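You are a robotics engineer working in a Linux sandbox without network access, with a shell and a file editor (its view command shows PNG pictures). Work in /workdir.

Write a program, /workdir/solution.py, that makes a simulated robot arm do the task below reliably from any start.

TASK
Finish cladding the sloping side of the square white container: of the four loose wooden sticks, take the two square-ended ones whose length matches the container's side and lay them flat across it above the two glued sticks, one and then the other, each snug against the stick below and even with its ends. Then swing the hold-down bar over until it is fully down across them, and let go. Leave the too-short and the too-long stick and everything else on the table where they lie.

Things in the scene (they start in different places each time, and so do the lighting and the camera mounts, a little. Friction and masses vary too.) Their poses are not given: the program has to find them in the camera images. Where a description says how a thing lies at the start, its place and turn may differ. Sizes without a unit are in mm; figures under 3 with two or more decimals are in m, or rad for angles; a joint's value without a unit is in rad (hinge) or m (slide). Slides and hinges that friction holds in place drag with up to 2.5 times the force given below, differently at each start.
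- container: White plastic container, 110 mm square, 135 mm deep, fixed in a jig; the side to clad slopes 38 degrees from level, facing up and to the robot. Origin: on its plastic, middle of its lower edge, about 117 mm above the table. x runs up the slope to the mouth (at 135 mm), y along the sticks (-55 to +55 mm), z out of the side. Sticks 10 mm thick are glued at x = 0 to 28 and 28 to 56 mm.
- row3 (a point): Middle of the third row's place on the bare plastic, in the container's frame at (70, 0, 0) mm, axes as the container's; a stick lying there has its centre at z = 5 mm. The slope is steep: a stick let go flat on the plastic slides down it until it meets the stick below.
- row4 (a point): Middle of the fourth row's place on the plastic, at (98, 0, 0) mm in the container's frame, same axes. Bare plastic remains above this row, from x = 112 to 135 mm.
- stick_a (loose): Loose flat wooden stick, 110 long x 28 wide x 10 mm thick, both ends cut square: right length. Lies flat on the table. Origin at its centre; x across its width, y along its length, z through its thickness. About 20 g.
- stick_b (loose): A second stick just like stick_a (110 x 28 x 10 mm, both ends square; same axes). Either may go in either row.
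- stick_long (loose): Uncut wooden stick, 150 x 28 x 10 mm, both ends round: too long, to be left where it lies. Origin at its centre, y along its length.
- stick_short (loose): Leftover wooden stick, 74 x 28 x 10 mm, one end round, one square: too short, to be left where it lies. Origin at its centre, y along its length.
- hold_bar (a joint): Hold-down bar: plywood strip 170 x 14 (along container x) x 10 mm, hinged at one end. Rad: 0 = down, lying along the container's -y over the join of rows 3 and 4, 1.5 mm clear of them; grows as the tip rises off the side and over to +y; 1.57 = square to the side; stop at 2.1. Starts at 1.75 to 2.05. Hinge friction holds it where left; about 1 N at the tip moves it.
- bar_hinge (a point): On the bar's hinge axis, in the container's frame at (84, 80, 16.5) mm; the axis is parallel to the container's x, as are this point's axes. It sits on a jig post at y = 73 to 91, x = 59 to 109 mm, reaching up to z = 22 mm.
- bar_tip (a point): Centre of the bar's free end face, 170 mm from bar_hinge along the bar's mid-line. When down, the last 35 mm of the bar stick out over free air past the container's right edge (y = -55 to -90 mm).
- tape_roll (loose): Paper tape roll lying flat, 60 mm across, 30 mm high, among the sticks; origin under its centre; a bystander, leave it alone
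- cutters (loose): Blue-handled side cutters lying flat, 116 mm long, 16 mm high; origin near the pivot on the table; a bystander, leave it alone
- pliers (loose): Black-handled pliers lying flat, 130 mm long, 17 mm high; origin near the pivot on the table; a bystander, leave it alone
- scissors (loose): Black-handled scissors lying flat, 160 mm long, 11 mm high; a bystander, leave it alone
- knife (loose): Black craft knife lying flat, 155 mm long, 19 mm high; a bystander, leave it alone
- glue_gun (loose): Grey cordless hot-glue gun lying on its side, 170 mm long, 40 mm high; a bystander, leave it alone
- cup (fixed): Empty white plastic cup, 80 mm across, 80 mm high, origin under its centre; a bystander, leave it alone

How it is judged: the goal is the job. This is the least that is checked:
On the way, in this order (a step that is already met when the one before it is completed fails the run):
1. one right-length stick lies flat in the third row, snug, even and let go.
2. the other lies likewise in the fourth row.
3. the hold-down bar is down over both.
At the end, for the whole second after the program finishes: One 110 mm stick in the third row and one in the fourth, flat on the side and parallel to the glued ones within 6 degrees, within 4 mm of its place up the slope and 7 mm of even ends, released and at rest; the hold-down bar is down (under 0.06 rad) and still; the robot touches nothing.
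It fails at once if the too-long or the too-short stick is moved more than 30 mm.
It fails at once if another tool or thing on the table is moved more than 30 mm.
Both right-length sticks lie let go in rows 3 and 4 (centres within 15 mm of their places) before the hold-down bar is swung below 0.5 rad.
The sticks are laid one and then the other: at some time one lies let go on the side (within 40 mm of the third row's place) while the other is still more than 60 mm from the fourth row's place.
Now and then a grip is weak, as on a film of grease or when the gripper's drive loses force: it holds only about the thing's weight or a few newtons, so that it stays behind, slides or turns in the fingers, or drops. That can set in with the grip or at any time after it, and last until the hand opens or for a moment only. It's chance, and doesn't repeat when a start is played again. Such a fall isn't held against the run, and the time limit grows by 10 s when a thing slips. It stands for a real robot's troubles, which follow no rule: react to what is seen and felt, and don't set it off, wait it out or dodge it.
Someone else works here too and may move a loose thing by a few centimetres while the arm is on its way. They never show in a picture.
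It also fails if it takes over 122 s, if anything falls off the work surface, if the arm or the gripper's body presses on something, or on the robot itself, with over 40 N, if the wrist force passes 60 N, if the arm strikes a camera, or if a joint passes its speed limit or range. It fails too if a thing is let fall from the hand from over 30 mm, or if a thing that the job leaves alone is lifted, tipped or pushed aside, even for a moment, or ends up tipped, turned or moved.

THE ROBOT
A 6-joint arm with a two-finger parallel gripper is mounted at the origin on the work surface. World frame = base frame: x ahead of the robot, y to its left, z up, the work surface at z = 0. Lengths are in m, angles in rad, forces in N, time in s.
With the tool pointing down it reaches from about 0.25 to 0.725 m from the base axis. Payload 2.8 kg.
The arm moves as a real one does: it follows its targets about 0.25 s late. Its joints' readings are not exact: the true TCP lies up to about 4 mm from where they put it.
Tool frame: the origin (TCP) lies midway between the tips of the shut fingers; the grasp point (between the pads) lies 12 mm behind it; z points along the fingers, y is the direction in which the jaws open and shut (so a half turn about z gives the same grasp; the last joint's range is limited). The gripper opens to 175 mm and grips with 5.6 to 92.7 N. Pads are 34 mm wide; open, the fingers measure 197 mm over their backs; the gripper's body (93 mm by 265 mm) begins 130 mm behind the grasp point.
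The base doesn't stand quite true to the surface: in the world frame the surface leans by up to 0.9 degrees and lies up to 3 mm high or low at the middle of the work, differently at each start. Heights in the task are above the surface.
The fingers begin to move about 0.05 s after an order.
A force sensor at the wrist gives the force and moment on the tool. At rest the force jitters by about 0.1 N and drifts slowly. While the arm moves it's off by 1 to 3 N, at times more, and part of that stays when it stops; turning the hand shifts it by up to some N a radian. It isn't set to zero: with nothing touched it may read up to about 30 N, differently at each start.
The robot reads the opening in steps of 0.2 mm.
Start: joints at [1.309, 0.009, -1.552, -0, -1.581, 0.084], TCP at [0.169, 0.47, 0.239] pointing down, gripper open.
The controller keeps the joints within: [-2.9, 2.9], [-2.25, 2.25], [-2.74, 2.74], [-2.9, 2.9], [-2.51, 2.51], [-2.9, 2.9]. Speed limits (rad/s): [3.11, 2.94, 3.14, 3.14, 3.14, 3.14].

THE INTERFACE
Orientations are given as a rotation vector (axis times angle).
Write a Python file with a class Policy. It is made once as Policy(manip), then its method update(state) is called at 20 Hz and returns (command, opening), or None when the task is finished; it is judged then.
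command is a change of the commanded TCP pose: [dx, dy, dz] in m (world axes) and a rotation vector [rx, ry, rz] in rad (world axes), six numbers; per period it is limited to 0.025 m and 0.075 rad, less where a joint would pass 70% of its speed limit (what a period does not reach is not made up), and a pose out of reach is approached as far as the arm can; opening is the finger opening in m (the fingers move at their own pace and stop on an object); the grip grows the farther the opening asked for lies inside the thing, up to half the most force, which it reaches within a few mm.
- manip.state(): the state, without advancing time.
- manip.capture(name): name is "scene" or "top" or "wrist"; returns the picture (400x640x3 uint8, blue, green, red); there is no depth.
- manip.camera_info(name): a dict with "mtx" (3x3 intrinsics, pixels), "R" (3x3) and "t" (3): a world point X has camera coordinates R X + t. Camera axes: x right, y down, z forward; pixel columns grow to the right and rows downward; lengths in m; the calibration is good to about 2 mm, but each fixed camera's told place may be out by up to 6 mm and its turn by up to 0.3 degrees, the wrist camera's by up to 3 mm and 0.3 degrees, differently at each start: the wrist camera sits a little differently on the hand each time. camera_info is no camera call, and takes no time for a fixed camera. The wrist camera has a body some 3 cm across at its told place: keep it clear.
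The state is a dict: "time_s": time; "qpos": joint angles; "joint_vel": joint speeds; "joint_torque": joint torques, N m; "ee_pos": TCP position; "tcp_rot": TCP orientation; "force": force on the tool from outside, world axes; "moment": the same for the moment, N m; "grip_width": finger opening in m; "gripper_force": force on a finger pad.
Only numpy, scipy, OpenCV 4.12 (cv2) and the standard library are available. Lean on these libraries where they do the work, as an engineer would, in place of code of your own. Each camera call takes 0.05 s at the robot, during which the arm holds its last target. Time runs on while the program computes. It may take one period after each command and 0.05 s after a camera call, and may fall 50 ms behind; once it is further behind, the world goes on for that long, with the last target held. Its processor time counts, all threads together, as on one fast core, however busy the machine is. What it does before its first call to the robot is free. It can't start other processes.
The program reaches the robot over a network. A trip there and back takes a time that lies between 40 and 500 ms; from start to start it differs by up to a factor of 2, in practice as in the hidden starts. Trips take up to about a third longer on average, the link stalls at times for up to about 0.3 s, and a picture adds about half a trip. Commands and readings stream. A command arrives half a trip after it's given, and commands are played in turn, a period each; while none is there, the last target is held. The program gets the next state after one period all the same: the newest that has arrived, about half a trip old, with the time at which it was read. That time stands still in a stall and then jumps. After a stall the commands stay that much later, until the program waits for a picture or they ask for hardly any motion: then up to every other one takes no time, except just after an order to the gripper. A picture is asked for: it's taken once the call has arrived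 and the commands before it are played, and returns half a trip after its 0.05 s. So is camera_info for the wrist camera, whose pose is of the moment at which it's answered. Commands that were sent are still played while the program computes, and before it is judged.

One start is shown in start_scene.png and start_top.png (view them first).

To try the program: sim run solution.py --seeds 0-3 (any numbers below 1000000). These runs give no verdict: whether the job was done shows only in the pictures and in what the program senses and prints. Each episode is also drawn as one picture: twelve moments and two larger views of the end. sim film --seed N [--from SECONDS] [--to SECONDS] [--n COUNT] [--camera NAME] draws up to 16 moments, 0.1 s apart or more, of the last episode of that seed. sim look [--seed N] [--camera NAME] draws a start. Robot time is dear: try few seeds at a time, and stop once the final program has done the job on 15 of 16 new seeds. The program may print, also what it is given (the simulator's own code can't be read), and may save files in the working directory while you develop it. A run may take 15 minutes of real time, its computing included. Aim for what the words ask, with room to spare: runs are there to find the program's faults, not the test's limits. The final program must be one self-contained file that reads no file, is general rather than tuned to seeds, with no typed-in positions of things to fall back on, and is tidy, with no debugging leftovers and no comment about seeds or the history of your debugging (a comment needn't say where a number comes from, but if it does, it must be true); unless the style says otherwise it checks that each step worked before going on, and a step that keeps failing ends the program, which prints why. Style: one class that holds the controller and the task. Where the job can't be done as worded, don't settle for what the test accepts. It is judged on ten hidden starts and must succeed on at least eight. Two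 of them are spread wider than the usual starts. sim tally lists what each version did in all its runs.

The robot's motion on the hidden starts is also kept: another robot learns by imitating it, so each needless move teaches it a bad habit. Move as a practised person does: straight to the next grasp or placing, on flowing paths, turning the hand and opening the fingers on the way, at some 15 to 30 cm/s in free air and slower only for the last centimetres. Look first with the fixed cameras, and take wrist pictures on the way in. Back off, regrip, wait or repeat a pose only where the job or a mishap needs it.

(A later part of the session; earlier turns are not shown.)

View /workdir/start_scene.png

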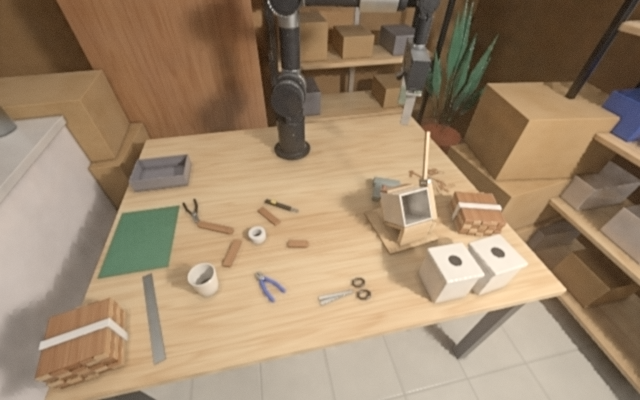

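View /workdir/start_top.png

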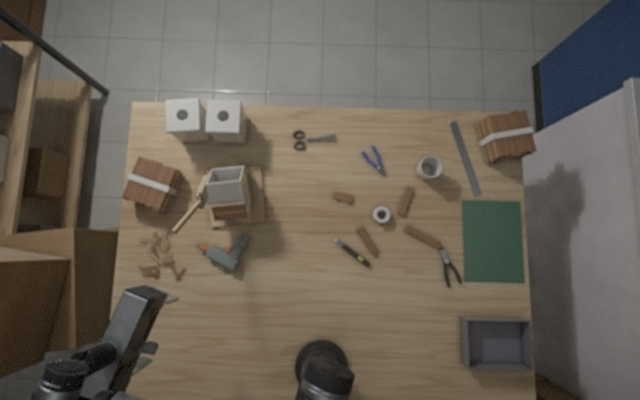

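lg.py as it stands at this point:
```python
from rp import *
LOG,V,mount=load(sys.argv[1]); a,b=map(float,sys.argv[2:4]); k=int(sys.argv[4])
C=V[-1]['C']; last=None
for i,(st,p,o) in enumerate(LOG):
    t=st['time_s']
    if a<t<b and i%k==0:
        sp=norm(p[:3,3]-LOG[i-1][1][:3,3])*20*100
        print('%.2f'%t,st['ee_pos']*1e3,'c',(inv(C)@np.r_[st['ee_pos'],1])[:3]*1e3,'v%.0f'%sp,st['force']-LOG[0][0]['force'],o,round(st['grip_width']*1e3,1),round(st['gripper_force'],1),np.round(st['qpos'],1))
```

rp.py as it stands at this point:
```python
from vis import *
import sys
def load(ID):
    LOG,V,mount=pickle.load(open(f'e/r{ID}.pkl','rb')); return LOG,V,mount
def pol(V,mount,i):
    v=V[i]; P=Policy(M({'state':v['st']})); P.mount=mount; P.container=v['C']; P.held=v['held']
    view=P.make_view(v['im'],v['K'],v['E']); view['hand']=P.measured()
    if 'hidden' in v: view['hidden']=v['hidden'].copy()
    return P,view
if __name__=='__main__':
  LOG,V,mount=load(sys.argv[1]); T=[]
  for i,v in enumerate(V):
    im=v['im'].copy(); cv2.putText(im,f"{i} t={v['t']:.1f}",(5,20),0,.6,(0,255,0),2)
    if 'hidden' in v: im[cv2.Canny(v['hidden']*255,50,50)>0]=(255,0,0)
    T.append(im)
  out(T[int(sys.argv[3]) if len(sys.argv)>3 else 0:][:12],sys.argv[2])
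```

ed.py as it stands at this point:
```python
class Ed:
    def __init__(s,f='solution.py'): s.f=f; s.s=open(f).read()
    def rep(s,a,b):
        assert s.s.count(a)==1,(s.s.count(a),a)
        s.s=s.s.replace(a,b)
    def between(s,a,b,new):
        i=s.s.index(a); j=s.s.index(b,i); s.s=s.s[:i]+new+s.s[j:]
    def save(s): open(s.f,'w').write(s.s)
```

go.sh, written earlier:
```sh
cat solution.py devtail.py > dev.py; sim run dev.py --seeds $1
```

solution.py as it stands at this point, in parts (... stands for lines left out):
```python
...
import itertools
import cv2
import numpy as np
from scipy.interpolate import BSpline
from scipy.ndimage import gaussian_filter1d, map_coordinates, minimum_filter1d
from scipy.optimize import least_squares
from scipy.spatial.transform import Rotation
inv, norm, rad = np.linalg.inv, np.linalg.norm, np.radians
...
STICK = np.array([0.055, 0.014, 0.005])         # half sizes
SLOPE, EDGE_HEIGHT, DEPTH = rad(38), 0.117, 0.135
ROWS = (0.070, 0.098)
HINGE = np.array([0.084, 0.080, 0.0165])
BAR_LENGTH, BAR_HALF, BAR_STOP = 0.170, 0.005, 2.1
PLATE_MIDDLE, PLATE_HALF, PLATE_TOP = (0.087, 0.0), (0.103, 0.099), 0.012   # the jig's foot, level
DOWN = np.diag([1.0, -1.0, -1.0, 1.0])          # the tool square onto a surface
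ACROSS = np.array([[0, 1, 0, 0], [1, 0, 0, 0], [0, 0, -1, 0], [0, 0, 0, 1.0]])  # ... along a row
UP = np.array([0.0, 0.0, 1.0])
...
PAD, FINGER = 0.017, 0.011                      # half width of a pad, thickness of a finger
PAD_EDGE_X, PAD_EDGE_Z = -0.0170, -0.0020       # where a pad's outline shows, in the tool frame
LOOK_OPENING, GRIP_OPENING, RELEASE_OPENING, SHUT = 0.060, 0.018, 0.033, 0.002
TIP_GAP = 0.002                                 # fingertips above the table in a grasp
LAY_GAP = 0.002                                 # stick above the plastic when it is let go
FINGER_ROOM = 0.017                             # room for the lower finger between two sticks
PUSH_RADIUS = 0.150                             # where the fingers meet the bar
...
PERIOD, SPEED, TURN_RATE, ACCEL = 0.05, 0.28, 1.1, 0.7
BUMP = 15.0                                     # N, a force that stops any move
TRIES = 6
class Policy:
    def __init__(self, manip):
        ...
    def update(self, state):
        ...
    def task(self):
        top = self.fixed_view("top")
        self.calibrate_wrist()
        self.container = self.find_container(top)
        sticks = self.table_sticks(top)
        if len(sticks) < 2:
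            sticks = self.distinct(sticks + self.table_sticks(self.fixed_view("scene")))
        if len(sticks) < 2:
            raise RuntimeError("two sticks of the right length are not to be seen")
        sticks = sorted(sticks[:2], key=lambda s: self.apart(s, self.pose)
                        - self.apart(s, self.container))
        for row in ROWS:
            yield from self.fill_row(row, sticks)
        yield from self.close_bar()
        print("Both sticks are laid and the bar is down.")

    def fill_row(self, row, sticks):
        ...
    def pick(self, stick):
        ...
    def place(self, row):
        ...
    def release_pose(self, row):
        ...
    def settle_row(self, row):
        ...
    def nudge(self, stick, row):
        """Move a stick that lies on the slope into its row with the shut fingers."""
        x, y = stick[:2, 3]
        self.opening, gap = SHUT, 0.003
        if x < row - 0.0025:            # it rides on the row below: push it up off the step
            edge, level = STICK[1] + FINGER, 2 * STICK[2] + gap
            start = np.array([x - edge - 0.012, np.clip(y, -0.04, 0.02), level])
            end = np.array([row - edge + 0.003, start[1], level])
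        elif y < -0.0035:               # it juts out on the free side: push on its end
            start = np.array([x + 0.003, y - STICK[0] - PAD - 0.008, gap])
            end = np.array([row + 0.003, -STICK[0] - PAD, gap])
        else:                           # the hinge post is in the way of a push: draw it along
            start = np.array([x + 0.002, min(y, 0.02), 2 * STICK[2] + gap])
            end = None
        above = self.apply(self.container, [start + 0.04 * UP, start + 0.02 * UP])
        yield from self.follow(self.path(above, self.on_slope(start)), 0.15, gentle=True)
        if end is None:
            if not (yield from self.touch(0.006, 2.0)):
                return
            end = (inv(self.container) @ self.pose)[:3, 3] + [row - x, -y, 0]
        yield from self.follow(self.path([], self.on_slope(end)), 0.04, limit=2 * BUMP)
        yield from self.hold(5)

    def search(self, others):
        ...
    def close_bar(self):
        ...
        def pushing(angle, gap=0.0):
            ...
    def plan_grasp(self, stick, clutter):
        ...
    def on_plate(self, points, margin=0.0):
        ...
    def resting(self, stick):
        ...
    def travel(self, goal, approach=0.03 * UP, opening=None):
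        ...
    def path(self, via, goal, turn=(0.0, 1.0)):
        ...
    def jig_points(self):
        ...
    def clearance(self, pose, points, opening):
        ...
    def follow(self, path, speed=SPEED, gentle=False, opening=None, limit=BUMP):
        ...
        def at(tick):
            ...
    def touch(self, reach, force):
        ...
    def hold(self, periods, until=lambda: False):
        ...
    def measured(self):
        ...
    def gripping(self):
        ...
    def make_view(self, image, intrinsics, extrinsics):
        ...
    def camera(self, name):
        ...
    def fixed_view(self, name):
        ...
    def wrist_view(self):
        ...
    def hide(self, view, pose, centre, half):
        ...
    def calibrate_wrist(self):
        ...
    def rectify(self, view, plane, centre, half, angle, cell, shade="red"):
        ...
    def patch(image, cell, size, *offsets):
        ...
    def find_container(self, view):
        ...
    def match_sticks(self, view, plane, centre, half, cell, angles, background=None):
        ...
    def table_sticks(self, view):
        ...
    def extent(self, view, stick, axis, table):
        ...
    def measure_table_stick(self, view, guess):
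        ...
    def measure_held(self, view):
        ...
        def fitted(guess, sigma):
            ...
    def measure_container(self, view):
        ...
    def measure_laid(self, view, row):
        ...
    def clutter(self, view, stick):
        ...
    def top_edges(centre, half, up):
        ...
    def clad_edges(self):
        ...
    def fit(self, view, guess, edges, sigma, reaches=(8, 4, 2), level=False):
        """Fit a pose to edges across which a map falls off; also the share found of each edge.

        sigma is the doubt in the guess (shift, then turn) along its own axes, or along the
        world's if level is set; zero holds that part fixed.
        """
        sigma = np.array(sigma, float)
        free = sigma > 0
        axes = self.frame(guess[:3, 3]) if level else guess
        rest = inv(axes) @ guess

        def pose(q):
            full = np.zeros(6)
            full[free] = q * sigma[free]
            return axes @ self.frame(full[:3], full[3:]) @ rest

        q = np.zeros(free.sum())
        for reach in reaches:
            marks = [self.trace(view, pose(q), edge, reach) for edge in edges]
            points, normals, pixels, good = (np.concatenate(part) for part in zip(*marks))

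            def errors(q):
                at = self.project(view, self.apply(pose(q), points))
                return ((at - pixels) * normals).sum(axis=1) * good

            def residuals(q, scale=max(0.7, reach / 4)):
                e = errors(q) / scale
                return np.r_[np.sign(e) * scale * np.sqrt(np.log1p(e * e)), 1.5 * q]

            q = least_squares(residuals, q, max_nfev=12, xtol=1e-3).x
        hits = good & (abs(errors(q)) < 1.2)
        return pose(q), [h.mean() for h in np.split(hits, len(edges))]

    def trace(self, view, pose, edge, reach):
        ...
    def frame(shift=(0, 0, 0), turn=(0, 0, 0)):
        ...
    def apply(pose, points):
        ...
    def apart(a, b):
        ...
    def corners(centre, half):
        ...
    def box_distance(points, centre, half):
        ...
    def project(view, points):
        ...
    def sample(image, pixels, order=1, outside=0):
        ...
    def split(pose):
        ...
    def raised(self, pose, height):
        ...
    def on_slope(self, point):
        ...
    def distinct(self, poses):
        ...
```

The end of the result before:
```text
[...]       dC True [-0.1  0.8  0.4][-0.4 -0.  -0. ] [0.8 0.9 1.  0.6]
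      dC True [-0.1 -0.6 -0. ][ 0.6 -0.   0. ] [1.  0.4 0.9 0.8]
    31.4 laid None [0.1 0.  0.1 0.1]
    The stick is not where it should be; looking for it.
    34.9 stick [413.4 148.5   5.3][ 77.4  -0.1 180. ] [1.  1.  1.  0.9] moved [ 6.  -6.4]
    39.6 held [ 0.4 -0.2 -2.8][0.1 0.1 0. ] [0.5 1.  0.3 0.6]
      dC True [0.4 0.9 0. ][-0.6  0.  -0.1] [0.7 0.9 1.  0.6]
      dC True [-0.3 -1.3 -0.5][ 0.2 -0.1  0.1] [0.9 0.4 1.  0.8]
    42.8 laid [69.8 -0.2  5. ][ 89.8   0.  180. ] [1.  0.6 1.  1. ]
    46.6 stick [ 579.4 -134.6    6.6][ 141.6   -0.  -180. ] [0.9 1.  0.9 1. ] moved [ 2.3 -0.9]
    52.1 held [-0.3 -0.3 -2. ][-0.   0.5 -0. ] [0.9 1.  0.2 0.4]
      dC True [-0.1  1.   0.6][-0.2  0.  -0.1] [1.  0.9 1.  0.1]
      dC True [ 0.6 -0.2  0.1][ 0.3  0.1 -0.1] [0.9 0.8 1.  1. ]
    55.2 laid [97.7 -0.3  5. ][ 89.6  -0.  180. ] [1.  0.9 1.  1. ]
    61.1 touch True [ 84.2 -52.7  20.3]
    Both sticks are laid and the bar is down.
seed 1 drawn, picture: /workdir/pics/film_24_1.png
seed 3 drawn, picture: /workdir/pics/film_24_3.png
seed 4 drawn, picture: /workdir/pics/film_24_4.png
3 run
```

```bash
cd /workdir; python3 lg.py 12385 17.5 20 2 | cut -c1-110; cat > t8.py <<'E'
from rp import *
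T=[]
for ID in (38045,94180):
  LOG,V,mount=load(ID)
  for i,w in enumerate(V):
    if 'hidden' not in w or w['held'] is not None: continue
    P,v=pol(V,mount,i)
    if v['hand'][2,3]<.12:
        hook(P); g=P.measured()@P.frame([.025,0,.052]); r=P.measure_table_stick(v,g); print(ID,i,r is not None and show(r))
out(TILES[:6]); 
E
python3 t8.py; python3 rp.py 38045 /tmp/b.png 4
```

View /tmp/a.png

View /tmp/b.png

```text
17.59 [602.6 297.7 168.5] c [71.   7.7 12.3] v0 [-0.1  0.2  0.2] 0.002 2.0 0.0 [ 0.7 -0.1 -2.  -0.5 -0.7 -0.8]
17.68 [602.8 297.7 168.4] c [71.   7.7 12.1] v0 [-0.3  0.2  0.1] 0.002 2.0 0.0 [ 0.7 -0.1 -2.  -0.5 -0.7 -0.8]
17.79 [602.9 297.7 168.2] c [71.   7.7 11.9] v0 [-0.1  0.2  0.1] 0.002 2.0 0.0 [ 0.7 -0.1 -2.  -0.5 -0.7 -0.8]
17.88 [603.  297.8 168. ] c [71.   7.7 11.7] v0 [-0.   0.2  0.4] 0.002 2.0 0.0 [ 0.7 -0.1 -2.  -0.5 -0.7 -0.8]
17.99 [603.1 297.8 167.8] c [70.9  7.7 11.4] v0 [-0.1  0.3  0.1] 0.002 2.0 0.0 [ 0.7 -0.1 -2.  -0.5 -0.7 -0.8]
18.09 [603.3 297.8 167.7] c [70.9  7.7 11.2] v0 [0.  0.  0.3] 0.002 2.0 0.0 [ 0.7 -0.1 -2.  -0.5 -0.7 -0.8]
18.16 [603.3 297.8 167.6] c [70.9  7.7 11.1] v0 [-0.1  0.1  0.2] 0.002 2.0 0.0 [ 0.7 -0.1 -2.  -0.5 -0.7 -0.8]
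18.27 [603.5 297.8 167.4] c [71.   7.7 10.9] v0 [-0.7 -0.   0.9] 0.002 2.0 0.5 [ 0.7 -0.1 -2.  -0.5 -0.7 -0.8]
18.38 [603.6 297.9 167.3] c [71.   7.7 10.8] v2 [-4.4 -1.1  3.8] 0.002 2.0 2.7 [ 0.7 -0.1 -2.  -0.5 -0.7 -0.8]
18.48 [603.6 297.9 167.3] c [71.   7.7 10.7] v4 [-8.4 -2.2  6.8] 0.002 2.0 5.2 [ 0.7 -0.1 -2.  -0.5 -0.7 -0.8]
18.59 [603.7 297.9 167.3] c [71.1  7.7 10.7] v2 [-10.7  -2.9   9. ] 0.002 2.0 6.8 [ 0.7 -0.1 -2.  -0.5 -0.7 -0
18.68 [603.7 297.9 167.3] c [71.1  7.8 10.7] v0 [-13.1  -3.5  10.8] 0.002 2.0 8.3 [ 0.7 -0.1 -2.  -0.5 -0.7 -0
18.77 [603.9 297.9 167.5] c [71.4  7.7 10.7] v0 [-15.1  -1.6  12.4] 0.002 2.0 9.3 [ 0.7 -0.1 -2.  -0.5 -0.7 -0
18.89 [605.2 297.4 168.2] c [72.6  6.9 10.5] v0 [-30.9  -0.   27.9] 0.002 2.2 20.1 [ 0.7 -0.1 -2.  -0.5 -0.7 -
18.99 [606.4 296.3 169. ] c [73.9  5.6 10.6] v1 [-20.1   1.7  19.5] 0.002 2.0 13.5 [ 0.7 -0.1 -2.  -0.5 -0.7 -
19.08 [607.6 294.8 169.6] c [74.9  3.8 10.5] v6 [-16.7   1.6  17.5] 0.002 2.0 11.7 [ 0.7 -0.1 -2.  -0.5 -0.7 -
19.18 [608.2 293.8 169.9] c [75.4  2.7 10.5] v13 [-15.4   1.6  16.3] 0.002 2.0 10.7 [ 0.7 -0.1 -2.  -0.5 -0.7 
19.29 [608.5 293.2 170.1] c [75.6  2.1 10.5] v16 [-14.4   1.8  15.4] 0.002 2.0 10.3 [ 0.7 -0.1 -2.  -0.5 -0.7 
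19.38 [608.6 293.  170.1] c [75.7  1.9 10.6] v13 [-10.5   1.4  11.5] 0.002 2.0 7.5 [ 0.7 -0.1 -2.  -0.5 -0.7 -
19.49 [607.8 292.3 170.3] c [75.2  1.4 11.2] v8 [ 0.7  1.  -0. ] 0.002 2.0 0.0 [ 0.7 -0.1 -2.  -0.5 -0.7 -0.8]
19.59 [604.1 288.5 172.6] c [73.  -1.6 15.7] v2 [ 0.1  0.1 -1.2] 0.06 2.0 0.0 [ 0.7 -0.1 -2.  -0.5 -0.7 -0.8]
19.68 [600.  284.6 180.3] c [73.9 -4.7 24.8] v0 [-0.8 -0.2 -0.6] 0.06 2.0 0.0 [ 0.7 -0.2 -2.  -0.5 -0.7 -0.8]
19.78 [595.7 281.4 191.8] c [77.1 -7.1 36.7] v0 [-0.1  0.1  1.1] 0.06 2.0 0.0 [ 0.7 -0.2 -2.  -0.4 -0.7 -0.9]
19.87 [593.6 276.7 198.8] c [ 79.  -11.3  44.1] v0 [-0.8  0.2  0.4] 0.06 5.0 0.0 [ 0.7 -0.2 -2.  -0.4 -0.7 -0.
19.98 [594.1 270.1 205.4] c [ 82.4 -18.   49.8] v0 [-0.5 -0.3  0.7] 0.06 27.3 0.0 [ 0.7 -0.2 -2.  -0.4 -0.7 -0
   fit [0.88, 1.0, 0.5, 1.0] [-0.02, 0.04, -0.55, -0.17]
38045 2 [ 356.9 -240.2   -1.2] [  -1.7   -0.  -180. ]
   fit [0.94, 1.0, 0.31, 0.38] [-0.26, -0.18, 1.63, 1.72]
38045 8 [406.9  93.   -2.9] [ 95.6  -0.1 180. ]
   fit [0.62, 1.0, 1.0, 0.88] [-0.13, 0.03, -0.45, -0.79]
38045 11 [420.9 -87.4   0.5] [164.3  -0.  180. ]
   fit [0.94, 1.0, 1.0, 0.94] [0.06, 0.03, 0.03, 0.11]
94180 2 [ 567.5 -421.1    6.1] [ 124.6   -0.  -180. ]
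   fit [1.0, 0.88, 0.75, 1.0] [-0.17, -0.16, 0.73, 0.39]
94180 8 [464.  162.6   4.4] [ 84.5  -0.1 180. ]
   fit [1.0, 1.0, 1.0, 0.94] [-0.14, -0.15, 0.66, 0.92]
94180 13 [413.4 148.5   5.3] [ 77.4  -0.1 180. ]
   fit [0.94, 1.0, 0.94, 1.0] [0.05, -0.0, 0.23, 0.11]
94180 16 [ 579.4 -134.6    6.6] [ 141.6   -0.  -180. ]
```

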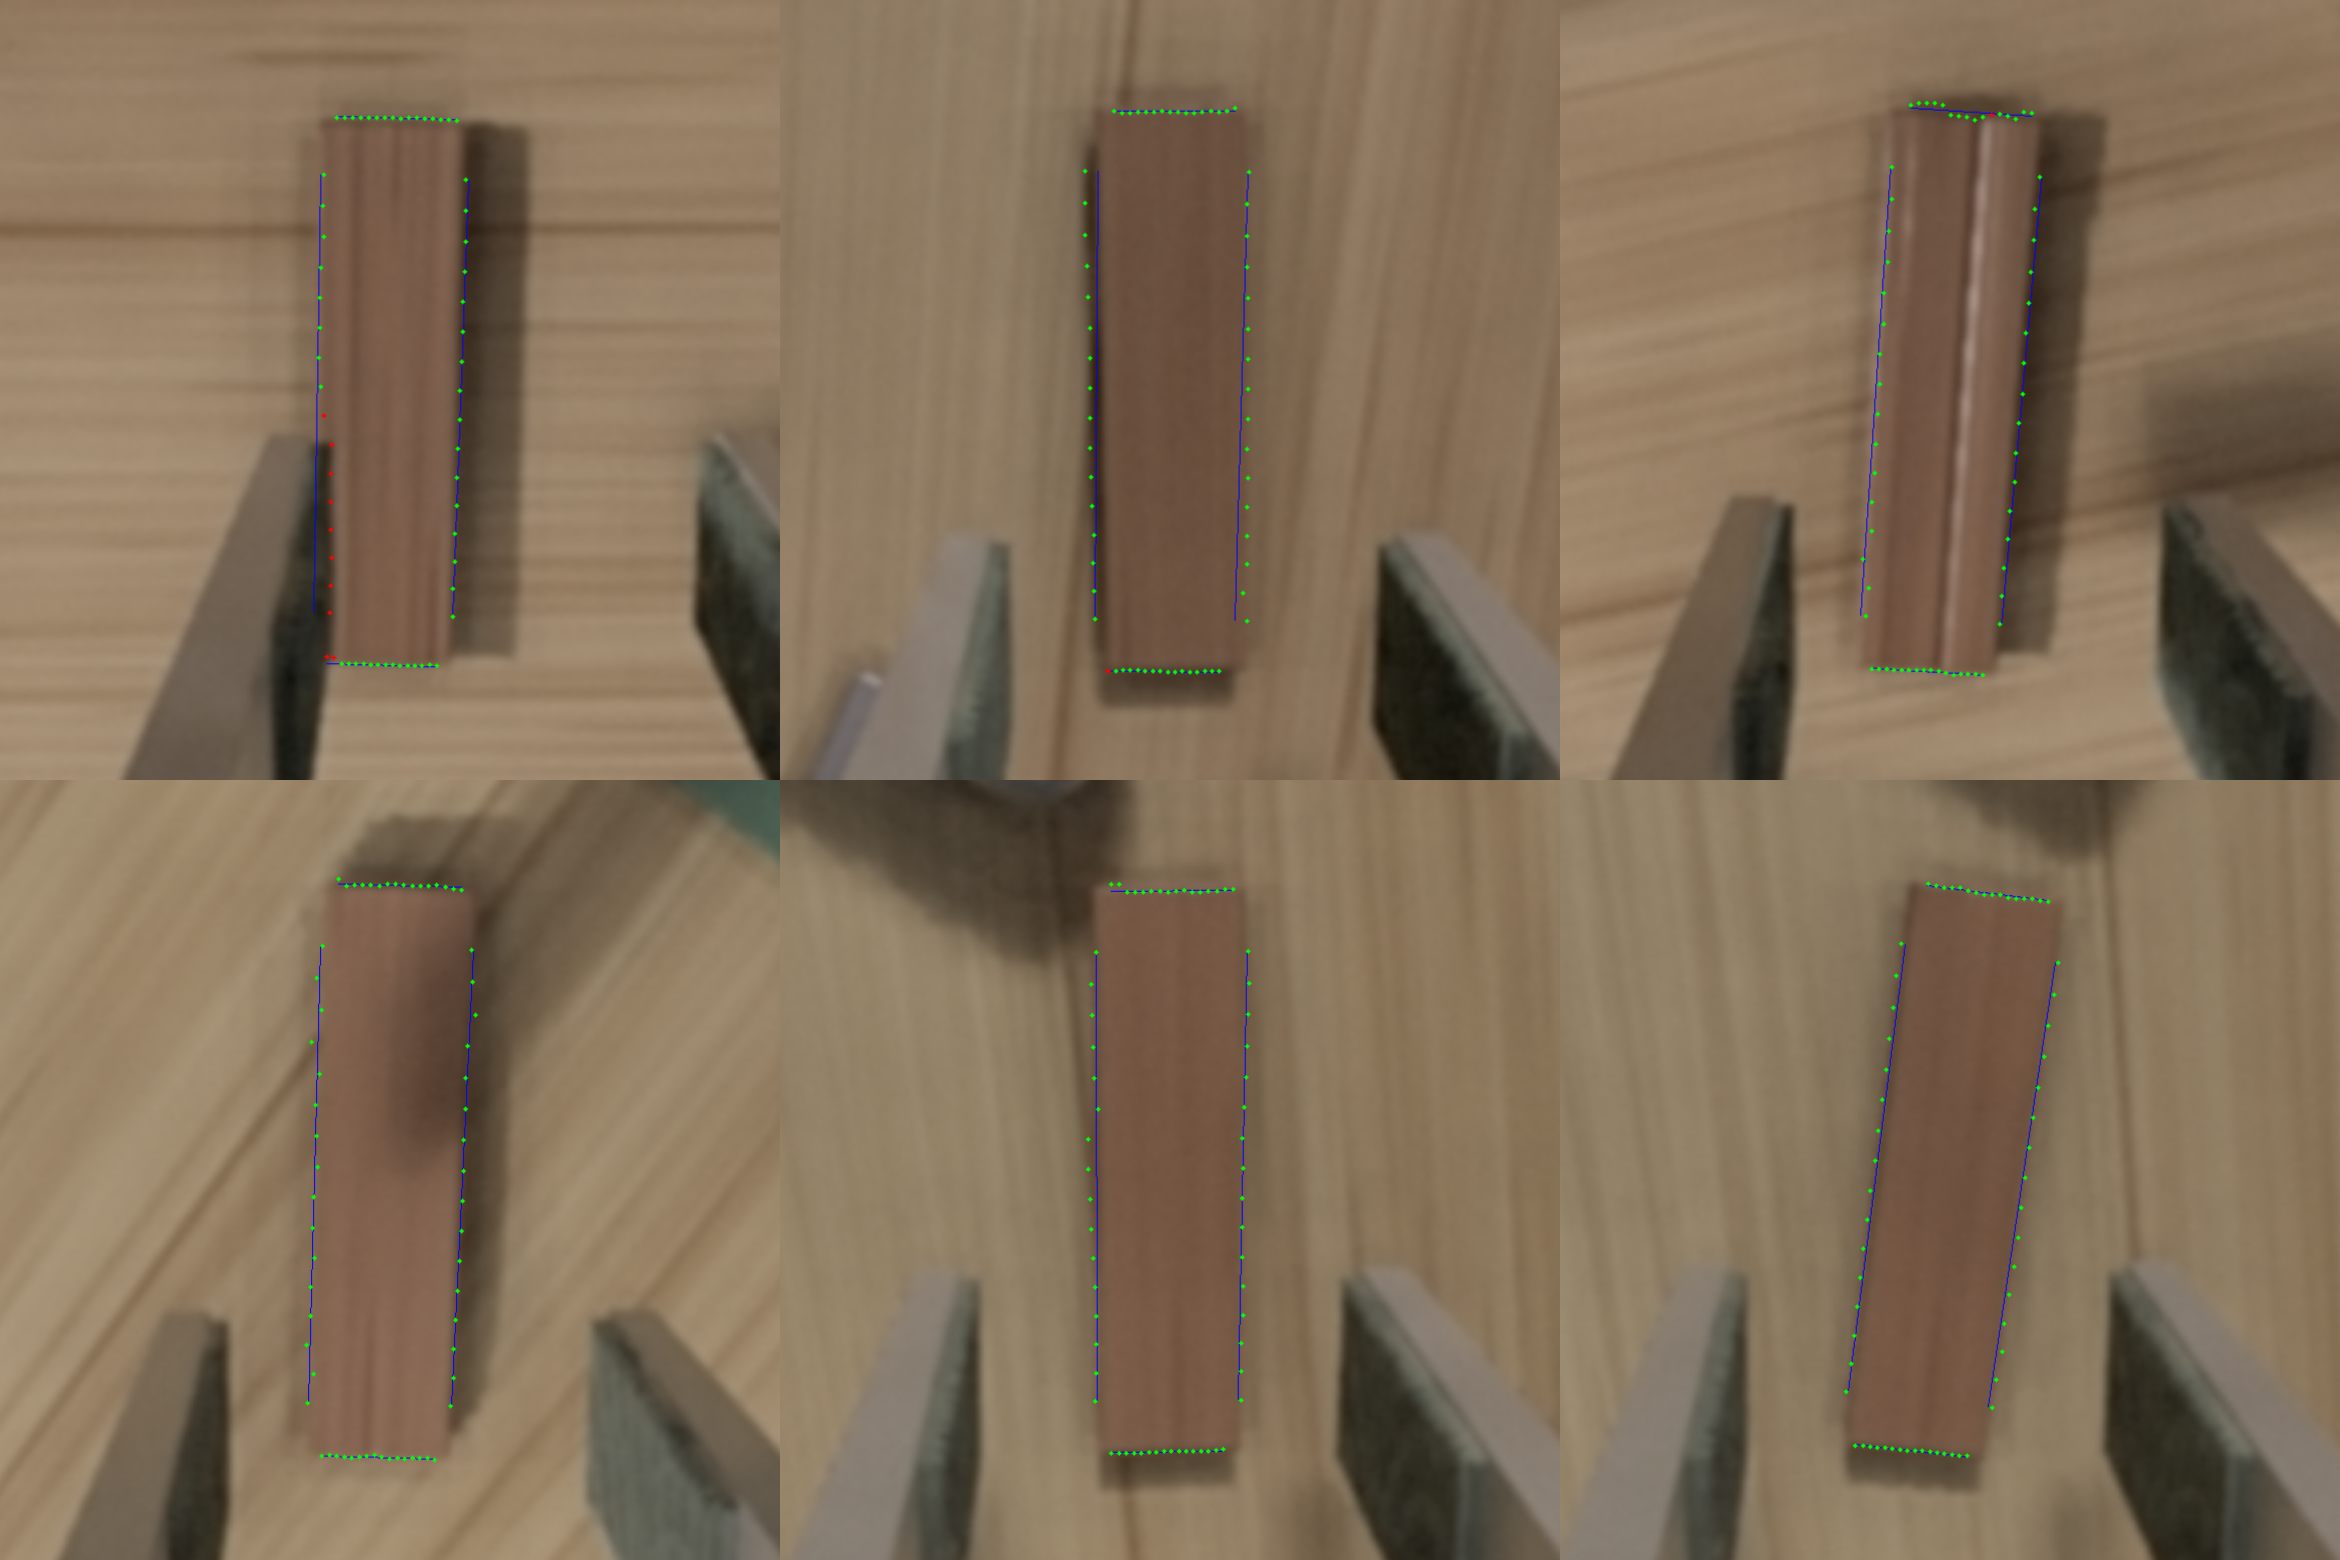

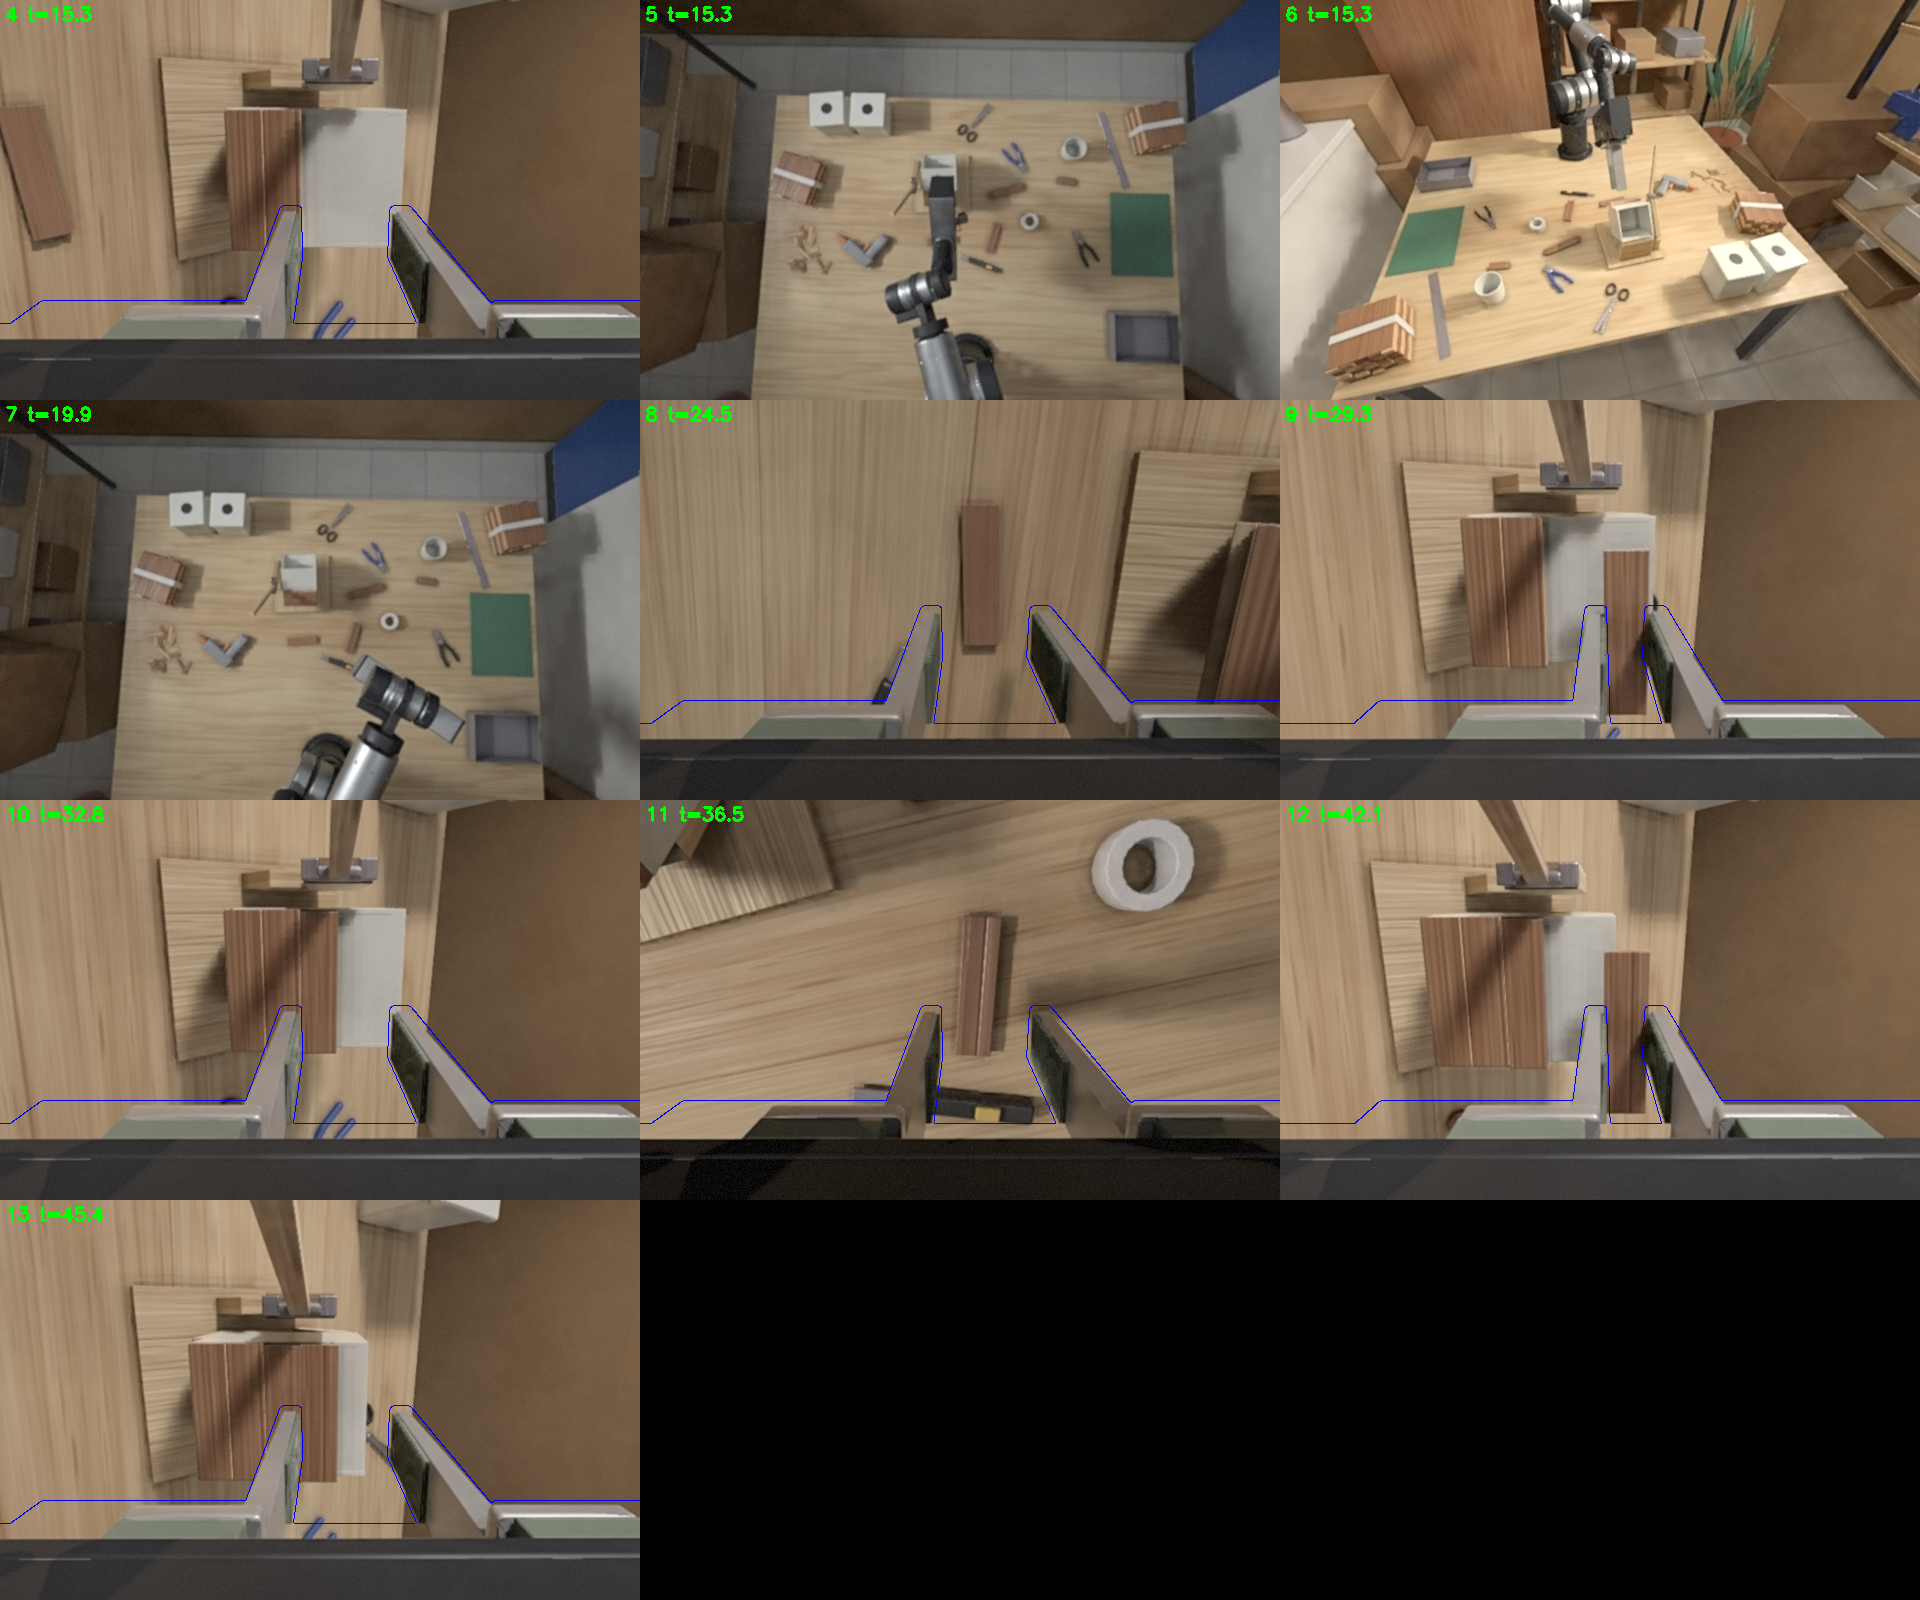

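```bash
cd /workdir; python3 - <<'E'
from ed import Ed
e=Ed()
e.rep("abs(errors(q)) < 1.2","abs(errors(q)) < 1.8")
e.rep('''            end = (inv(self.container) @ self.pose)[:3, 3] + [row - x, -y, 0]
''','''            felt = (inv(self.container) @ self.measured())[2, 3]
            end = np.r_[start[:2] + [row - x, -y], felt - 0.001]
            yield self.on_slope([*start[:2], end[2]])
''')
e.rep('''        for row in ROWS:
''','''        self.opening = LOOK_OPENING
        for row in ROWS:
''')
e.save()
E
cat > t9.py <<'E'
from rp import *
for ID,i in((41626,3),(12385,3)):
  LOG,V,mount=load(ID)
  for turn,slide in((0,0),(5,0),(-8,0),(15,0),(-25,0),(0,.008),(0,-.02),(10,.01)):
    P,v=pol(V,mount,i); P.held=P.frame(turn=[0,rad(turn),0])@P.frame([slide,0,0])@P.held
    print(turn,slide,show(P.measure_held(v)))
E
python3 t9.py; sh go.sh 20-25
```

```text
0 0 [34.8 -0.1  4.5] [ 0.  -7.9 -0. ]
5 0 [34.7 -0.2  1.7] [-0.  -2.7  0. ]
-8 0 [35.5  0.   7. ] [  0.  -15.8  -0. ]
15 0 [35.3 -0.5 -6.3] [0.  6.8 0. ]
The stick has shifted in the fingers.
-25 0 [34.7 -0.1  5.7] [ 0.  -7.8 -0. ]
The stick has shifted in the fingers.
0 0.008 [34.9  0.   6.8] [  0.  -10.9  -0. ]
The stick has shifted in the fingers.
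0 -0.02 [34.8  0.   6.3] [ 0.  -9.8 -0. ]
The stick has shifted in the fingers.
10 0.01 [34.8  0.   6.3] [  0. -10.  -0.]
0 0 [ 0.4 -0.5 -3.1] [ 0.  -0.2 -0. ]
The stick has shifted in the fingers.
5 0 [ 0.2 -0.4 -2.2] [ 0.  -0.9  0. ]
The stick has shifted in the fingers.
-8 0 [ 0.2 -0.4 -2.1] [ 0. -1. -0.]
The stick has shifted in the fingers.
15 0 [ 0.2 -0.4 -2.2] [ 0.  -0.9  0. ]
The stick has shifted in the fingers.
-25 0 [ 0.2 -0.4 -2.2] [ 0.  -0.9  0. ]
The stick has shifted in the fingers.
0 0.008 [ 0.2 -0.4 -2.2] [ 0.  -0.9  0. ]
The stick has shifted in the fingers.
0 -0.02 [ 0.2 -0.4 -2.1] [ 0. -1. -0.]
The stick has shifted in the fingers.
10 0.01 [ 0.6 -0.6 -3.7] [0.  0.1 0. ]
seed 20: ran (39.28 s, 0.66 s of it while the program computed)
  peaks (forces smoothed over 0.04 s; joint_speed as a share of its limit): {'wrist_N': 24.32, 'joint_speed': 0.44}; upsets: ['stick_a was moved 26 mm at 4.8 s']
  printed:
    ID 89977
    C0 [379.7 178.7 117. ][  0.2 -38.   -0. ]
    6.6 stick None [0.2 1.  0.8 1. ] moved None
    8.5 stick [ 316.8 -370.6    5.8][  37.5   -0.  -180. ] [1. 1. 1. 1.] moved [-27.9  21.9]
    10.8 weak 0.0
    11.0 weak over 46.4
    14.7 held [ 1.1 -0.3 -2.6][0.  0.1 0. ] [0.9 1.  0.3 0.6]
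      dC True [-1.7  0.5 -1.1][ 0.8 -0.1  0.1] [1.  1.  1.  0.4]
      dC True [0.2 0.  0.7][ 0.2  0.  -0. ] [1.  0.4 0.9 0.8]
    18.1 laid [69.3 -3.4  5. ][ 90.3   0.  180. ] [1.  0.4 1.  1. ]
    21.7 stick [ 623.6 -232.1    7.9][ 46.4   0.  180. ] [1. 1. 1. 1.] moved [-4.1  2.4]
    23.6 weak 0.4
    23.6 weak over 46.7
    27.2 held [ 0.4 -0.4 -2.6][0.  0.1 0. ] [0.9 1.  0.3 0.6]
      dC True [-1.  -0.1 -2.5][-0.2 -0.  -0. ] [1.  1.  1.  0.1]
      dC True [1.3 0.1 2.9][ 0.3  0.1 -0.1] [1.  0.8 0.9 1. ]
    30.7 laid [97.2 -1.8  5. ][ 90.   0. 180.] [1. 1. 1. 1.]
    36.8 touch True [ 84.3 -52.9  20.5]
    Both sticks are laid and the bar is down.
seed 21: ran (38.92 s, 0.91 s of it while the program computed)
  peaks (forces smoothed over 0.04 s; joint_speed as a share of its limit): {'wrist_N': 14.8, 'joint_speed': 0.62}
  printed:
    ID 51203
    C0 [523.4 272.7 117. ][-12. -38.  -0.]
    6.3 stick [ 522.1 -424.1    9. ][ 99.9  -0.  180. ] [1.  0.9 0.7 0.9] moved [-6.3 -8.5]
    12.2 held [ 1.1 -0.6 -2.9][-0. -0.  0.] [0.9 1.  0.3 0.6]
      dC True [ -3.3 -11.5   1.6][ 1.3 -0.  -0. ] [1. 1. 1. 0.]
      dC True [ 0.3 -0.3  1.3][ 0.3  0.1 -0. ] [1.  0.4 1.  0.8]
    15.4 laid [69.6 -1.8  5. ][ 89.1   0.  180. ] [1. 1. 1. 1.]
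    18.4 lag at picture [0.1 1.4 1. ]
    18.4 stick None [0.1 0.  0.1 0. ] moved None
    20.2 lag at picture [-0.1  1.7  0.7]
    20.2 stick None [0.  0.  0.6 0.6] moved None
    The stick is not where it should be; looking for it.
    23.1 lag at picture [0.1 1.3 0.8]
    23.1 stick [547.  -22.5   6.9][114.4  -0.  180. ] [1.  1.  0.4 1. ] moved [ 3.7 -4.3]
    24.9 weak 0.4
    25.0 weak over 46.4
    27.7 held [-0.5 -0.5 -2.8][-0.   0.1 -0. ] [0.9 1.  0.2 0.6]
      dC True [-0.6  0.  -1.4][-0.8  0.  -0.1] [1.  1.  1.  0.1]
      dC True [ 1.1 -0.2  0.8][ 0.4 -0.   0. ] [1.  0.8 1.  1. ]
    31.0 laid [97.6  0.5  5. ][ 90.   0. 180.] [1. 1. 1. 1.]
    36.4 touch True [ 84.3 -51.7  21.7]
    Both sticks are laid and the bar is down.
seed 22: ran (31.6 s, 0.62 s of it while the program computed)
  peaks (forces smoothed over 0.04 s; joint_speed as a share of its limit): {'wrist_N': 24.09, 'joint_speed': 0.57}
  printed:
    ID 35151
    C0 [419.2 194.1 117. ][  3.1 -38.    0. ]
    5.4 stick [680.3 -15.9   2.9][  49.9    0.  -180. ] [1. 1. 1. 1.] moved [ 0.4 -0.9]
    10.2 held [ 0.2 -0.4 -2.9][-0.1  0.  -0. ] [0.9 1.  0.3 0.6]
      dC True [-1.1 -3.2 -2.9][ 1.9 -0.   0.1] [1.  1.  1.  0.6]
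      dC True [ 0.3 -0.8  0.5][-0.2 -0.1  0.1] [1.  0.5 1.  0.8]
    13.5 laid [69.8 -2.1  5. ][ 90.1   0.  180. ] [1. 1. 1. 1.]
    16.2 stick [567.1   4.7   1.3][115.9  -0.  180. ] [1. 1. 1. 1.] moved [ 0.4 -2. ]
    19.4 weak 1.6
    19.5 weak over 46.3
    20.6 held [ 0.7 -0.5 -1.8][0.  0.5 0. ] [0.8 1.  0.3 0.6]
      dC True [-0.7  0.3 -1.1][ 0.1 -0.  -0. ] [1.  1.  1.  0.1]
      dC True [1.1 0.2 1.3][ 0.   0.1 -0.1] [1.  0.9 1.  1. ]
    23.8 laid [97.6 -0.7  5. ][ 90.   0. 180.] [1.  0.9 1.  1. ]
    29.2 touch True [ 84.3 -52.9  21.2]
    Both sticks are laid and the bar is down.
seed 23: ran (34.71 s, 0.57 s of it while the program computed)
  peaks (forces smoothed over 0.04 s; joint_speed as a share of its limit): {'wrist_N': 18.07, 'joint_speed': 0.39}; upsets: ['stick_a was moved 27 mm at 3.9 s']
  printed:
    ID 110201
    C0 [435.4 270.4 117. ][-11.6 -38.    0. ]
    5.5 stick [ 423.9 -322.4    6.3][ 69.8  -0.  180. ] [1.  1.  1.  0.3] moved [20.9 16. ]
    7.9 weak 4.4
    8.4 weak over 46.3
    11.3 held [ 0.1 -0.5 -1.7][0.  0.6 0. ] [0.9 1.  0.2 0.5]
      dC True [-2.3  1.1  0.6][ 0.8 -0.1  0.1] [1.  1.  1.  0.4]
      dC True [ 0.5 -1.2  1.1][ 0.1 -0.1  0.1] [1.  0.4 1.  0.8]
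    14.6 laid [69.5 -2.9  5. ][  90.1    0.  -180. ] [1. 1. 1. 1.]
    18.5 stick [ 625.  -350.3   10.1][168.7  -0.1 180. ] [0.9 1.  1.  0.8] moved [-2.9  2.2]
    20.2 weak 0.0
    20.4 weak over 46.3
    24.1 held [ 0.1 -0.3 -2.6][0.1 0.2 0. ] [0.9 1.  0.2 0.6]
      dC True [-0.8  0.9 -1.5][-0.2 -0.   0. ] [1.  1.  1.  0.1]
      dC True [ 1.  -0.1  2.1][ 0.3 -0.  -0. ] [1.  0.8 1.  1. ]
    27.1 laid [97.5 -1.5  5. ][ 90.   0. 180.] [1. 1. 1. 1.]
    32.3 touch True [ 84.3 -52.9  21.7]
    Both sticks are laid and the bar is down.
seed 24: ran (32.6 s, 0.58 s of it while the program computed)
  peaks (forces smoothed over 0.04 s; joint_speed as a share of its limit): {'wrist_N': 16.27, 'joint_speed': 0.52}; upsets: ['stick_a was moved 35 mm at 4.3 s']
  printed:
    ID 16622
    C0 [540.2 203.7 117. ][  0. -38.   0.]
    5.9 stick [ 518.6 -364.8    1.8][  13.1   -0.  -180. ] [1. 1. 1. 1.] moved [-28.  -24.7]
    11.3 held [-1.  -0.6 -2.8][0.1 0.  0. ] [0.  1.  0.2 0.6]
      dC True [  4.7 -10.4  -1.1][ 0.4 -0.1  0.1] [1.  1.  1.  0.5]
      dC True [ 0.2 -1.5  0.4][-0.2 -0.1  0.1] [1.  0.4 1.  0.7]
    14.5 laid [69.4 -1.1  5. ][ 89.7   0.  180. ] [1.  0.2 1.  1. ]
    17.2 stick [502.9 -73.3   2.3][123.5  -0.1 180. ] [0.8 1.  0.4 1. ] moved [  3.8 -14.3]
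    18.9 weak 0.0
    19.1 weak over 46.3
    21.8 held [ 0.  -0.4 -3. ][-0. -0.  0.] [0.  1.  0.3 0.6]
      dC True [-0.7  0.7 -1.9][ 0.2 -0.   0.1] [1.  1.  1.  0.1]
      dC True [0.9 0.2 2. ][ 0. -0.  0.] [1.  0.8 1.  1. ]
    25.0 laid [97.4 -0.6  5. ][ 89.8   0.  180. ] [1.  0.9 1.  1. ]
    30.1 touch True [ 83.9 -53.   21.5]
    Both sticks are laid and the bar is down.
seed 25: ran (36.08 s, 0.59 s of it while the program computed)
  peaks (forces smoothed over 0.04 s; joint_speed as a share of its limit): {'wrist_N': 16.31, 'joint_speed': 0.32}
  printed:
    ID 5896
    C0 [489.9 237.9 117. ][ -4.4 -38.   -0. ]
    6.1 stick [ 430.4 -345.8    6.7][ 67.9  -0.  180. ] [1.  1.  0.5 1. ] moved [ 2.1 -5.4]
    11.7 held [ 0.5 -0.5 -3.3][-0.1 -0.3  0. ] [0.9 1.  0.2 0.6]
      dC True [ 3.7 -1.8 -3.8][ 1.3  0.1 -0.1] [0.8 1.  1.  0.6]
      dC True [ 0.5 -1.3  1.3][-0.2  0.1 -0.1] [0.9 0.4 1.  0.7]
    15.1 laid [69.5  0.3  5. ][ 90.2  -0.  180. ] [1. 1. 1. 1.]
    18.6 stick [ 547.7 -127.7    7.9][   6.1   -0.  -180. ] [1. 1. 1. 1.] moved [ 3.2 -3.7]
    23.8 held [-0.4 -0.5 -1.5][0.  0.6 0. ] [0.9 1.  0.2 0.6]
      dC True [-0.3  1.  -1. ][ 0.2 -0.  -0.1] [0.8 1.  1.  0.1]
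      dC True [0.4 0.1 1.4][ 0.2  0.1 -0.1] [0.7 0.8 1.  0.9]
    27.1 laid [97.3  1.   5. ][ 89.7   0.  180. ] [1. 1. 1. 1.]
    33.6 touch True [ 84.5 -52.8  19.3]
    Both sticks are laid and the bar is down.
seed 20 drawn, picture: /workdir/pics/film_30_20.png
seed 21 drawn, picture: /workdir/pics/film_30_21.png
seed 22 drawn, picture: /workdir/pics/film_30_22.png
seed 23 drawn, picture: /workdir/pics/film_30_23.png
seed 24 drawn, picture: /workdir/pics/film_30_24.png
seed 25 drawn, picture: /workdir/pics/film_30_25.png
6 run
```

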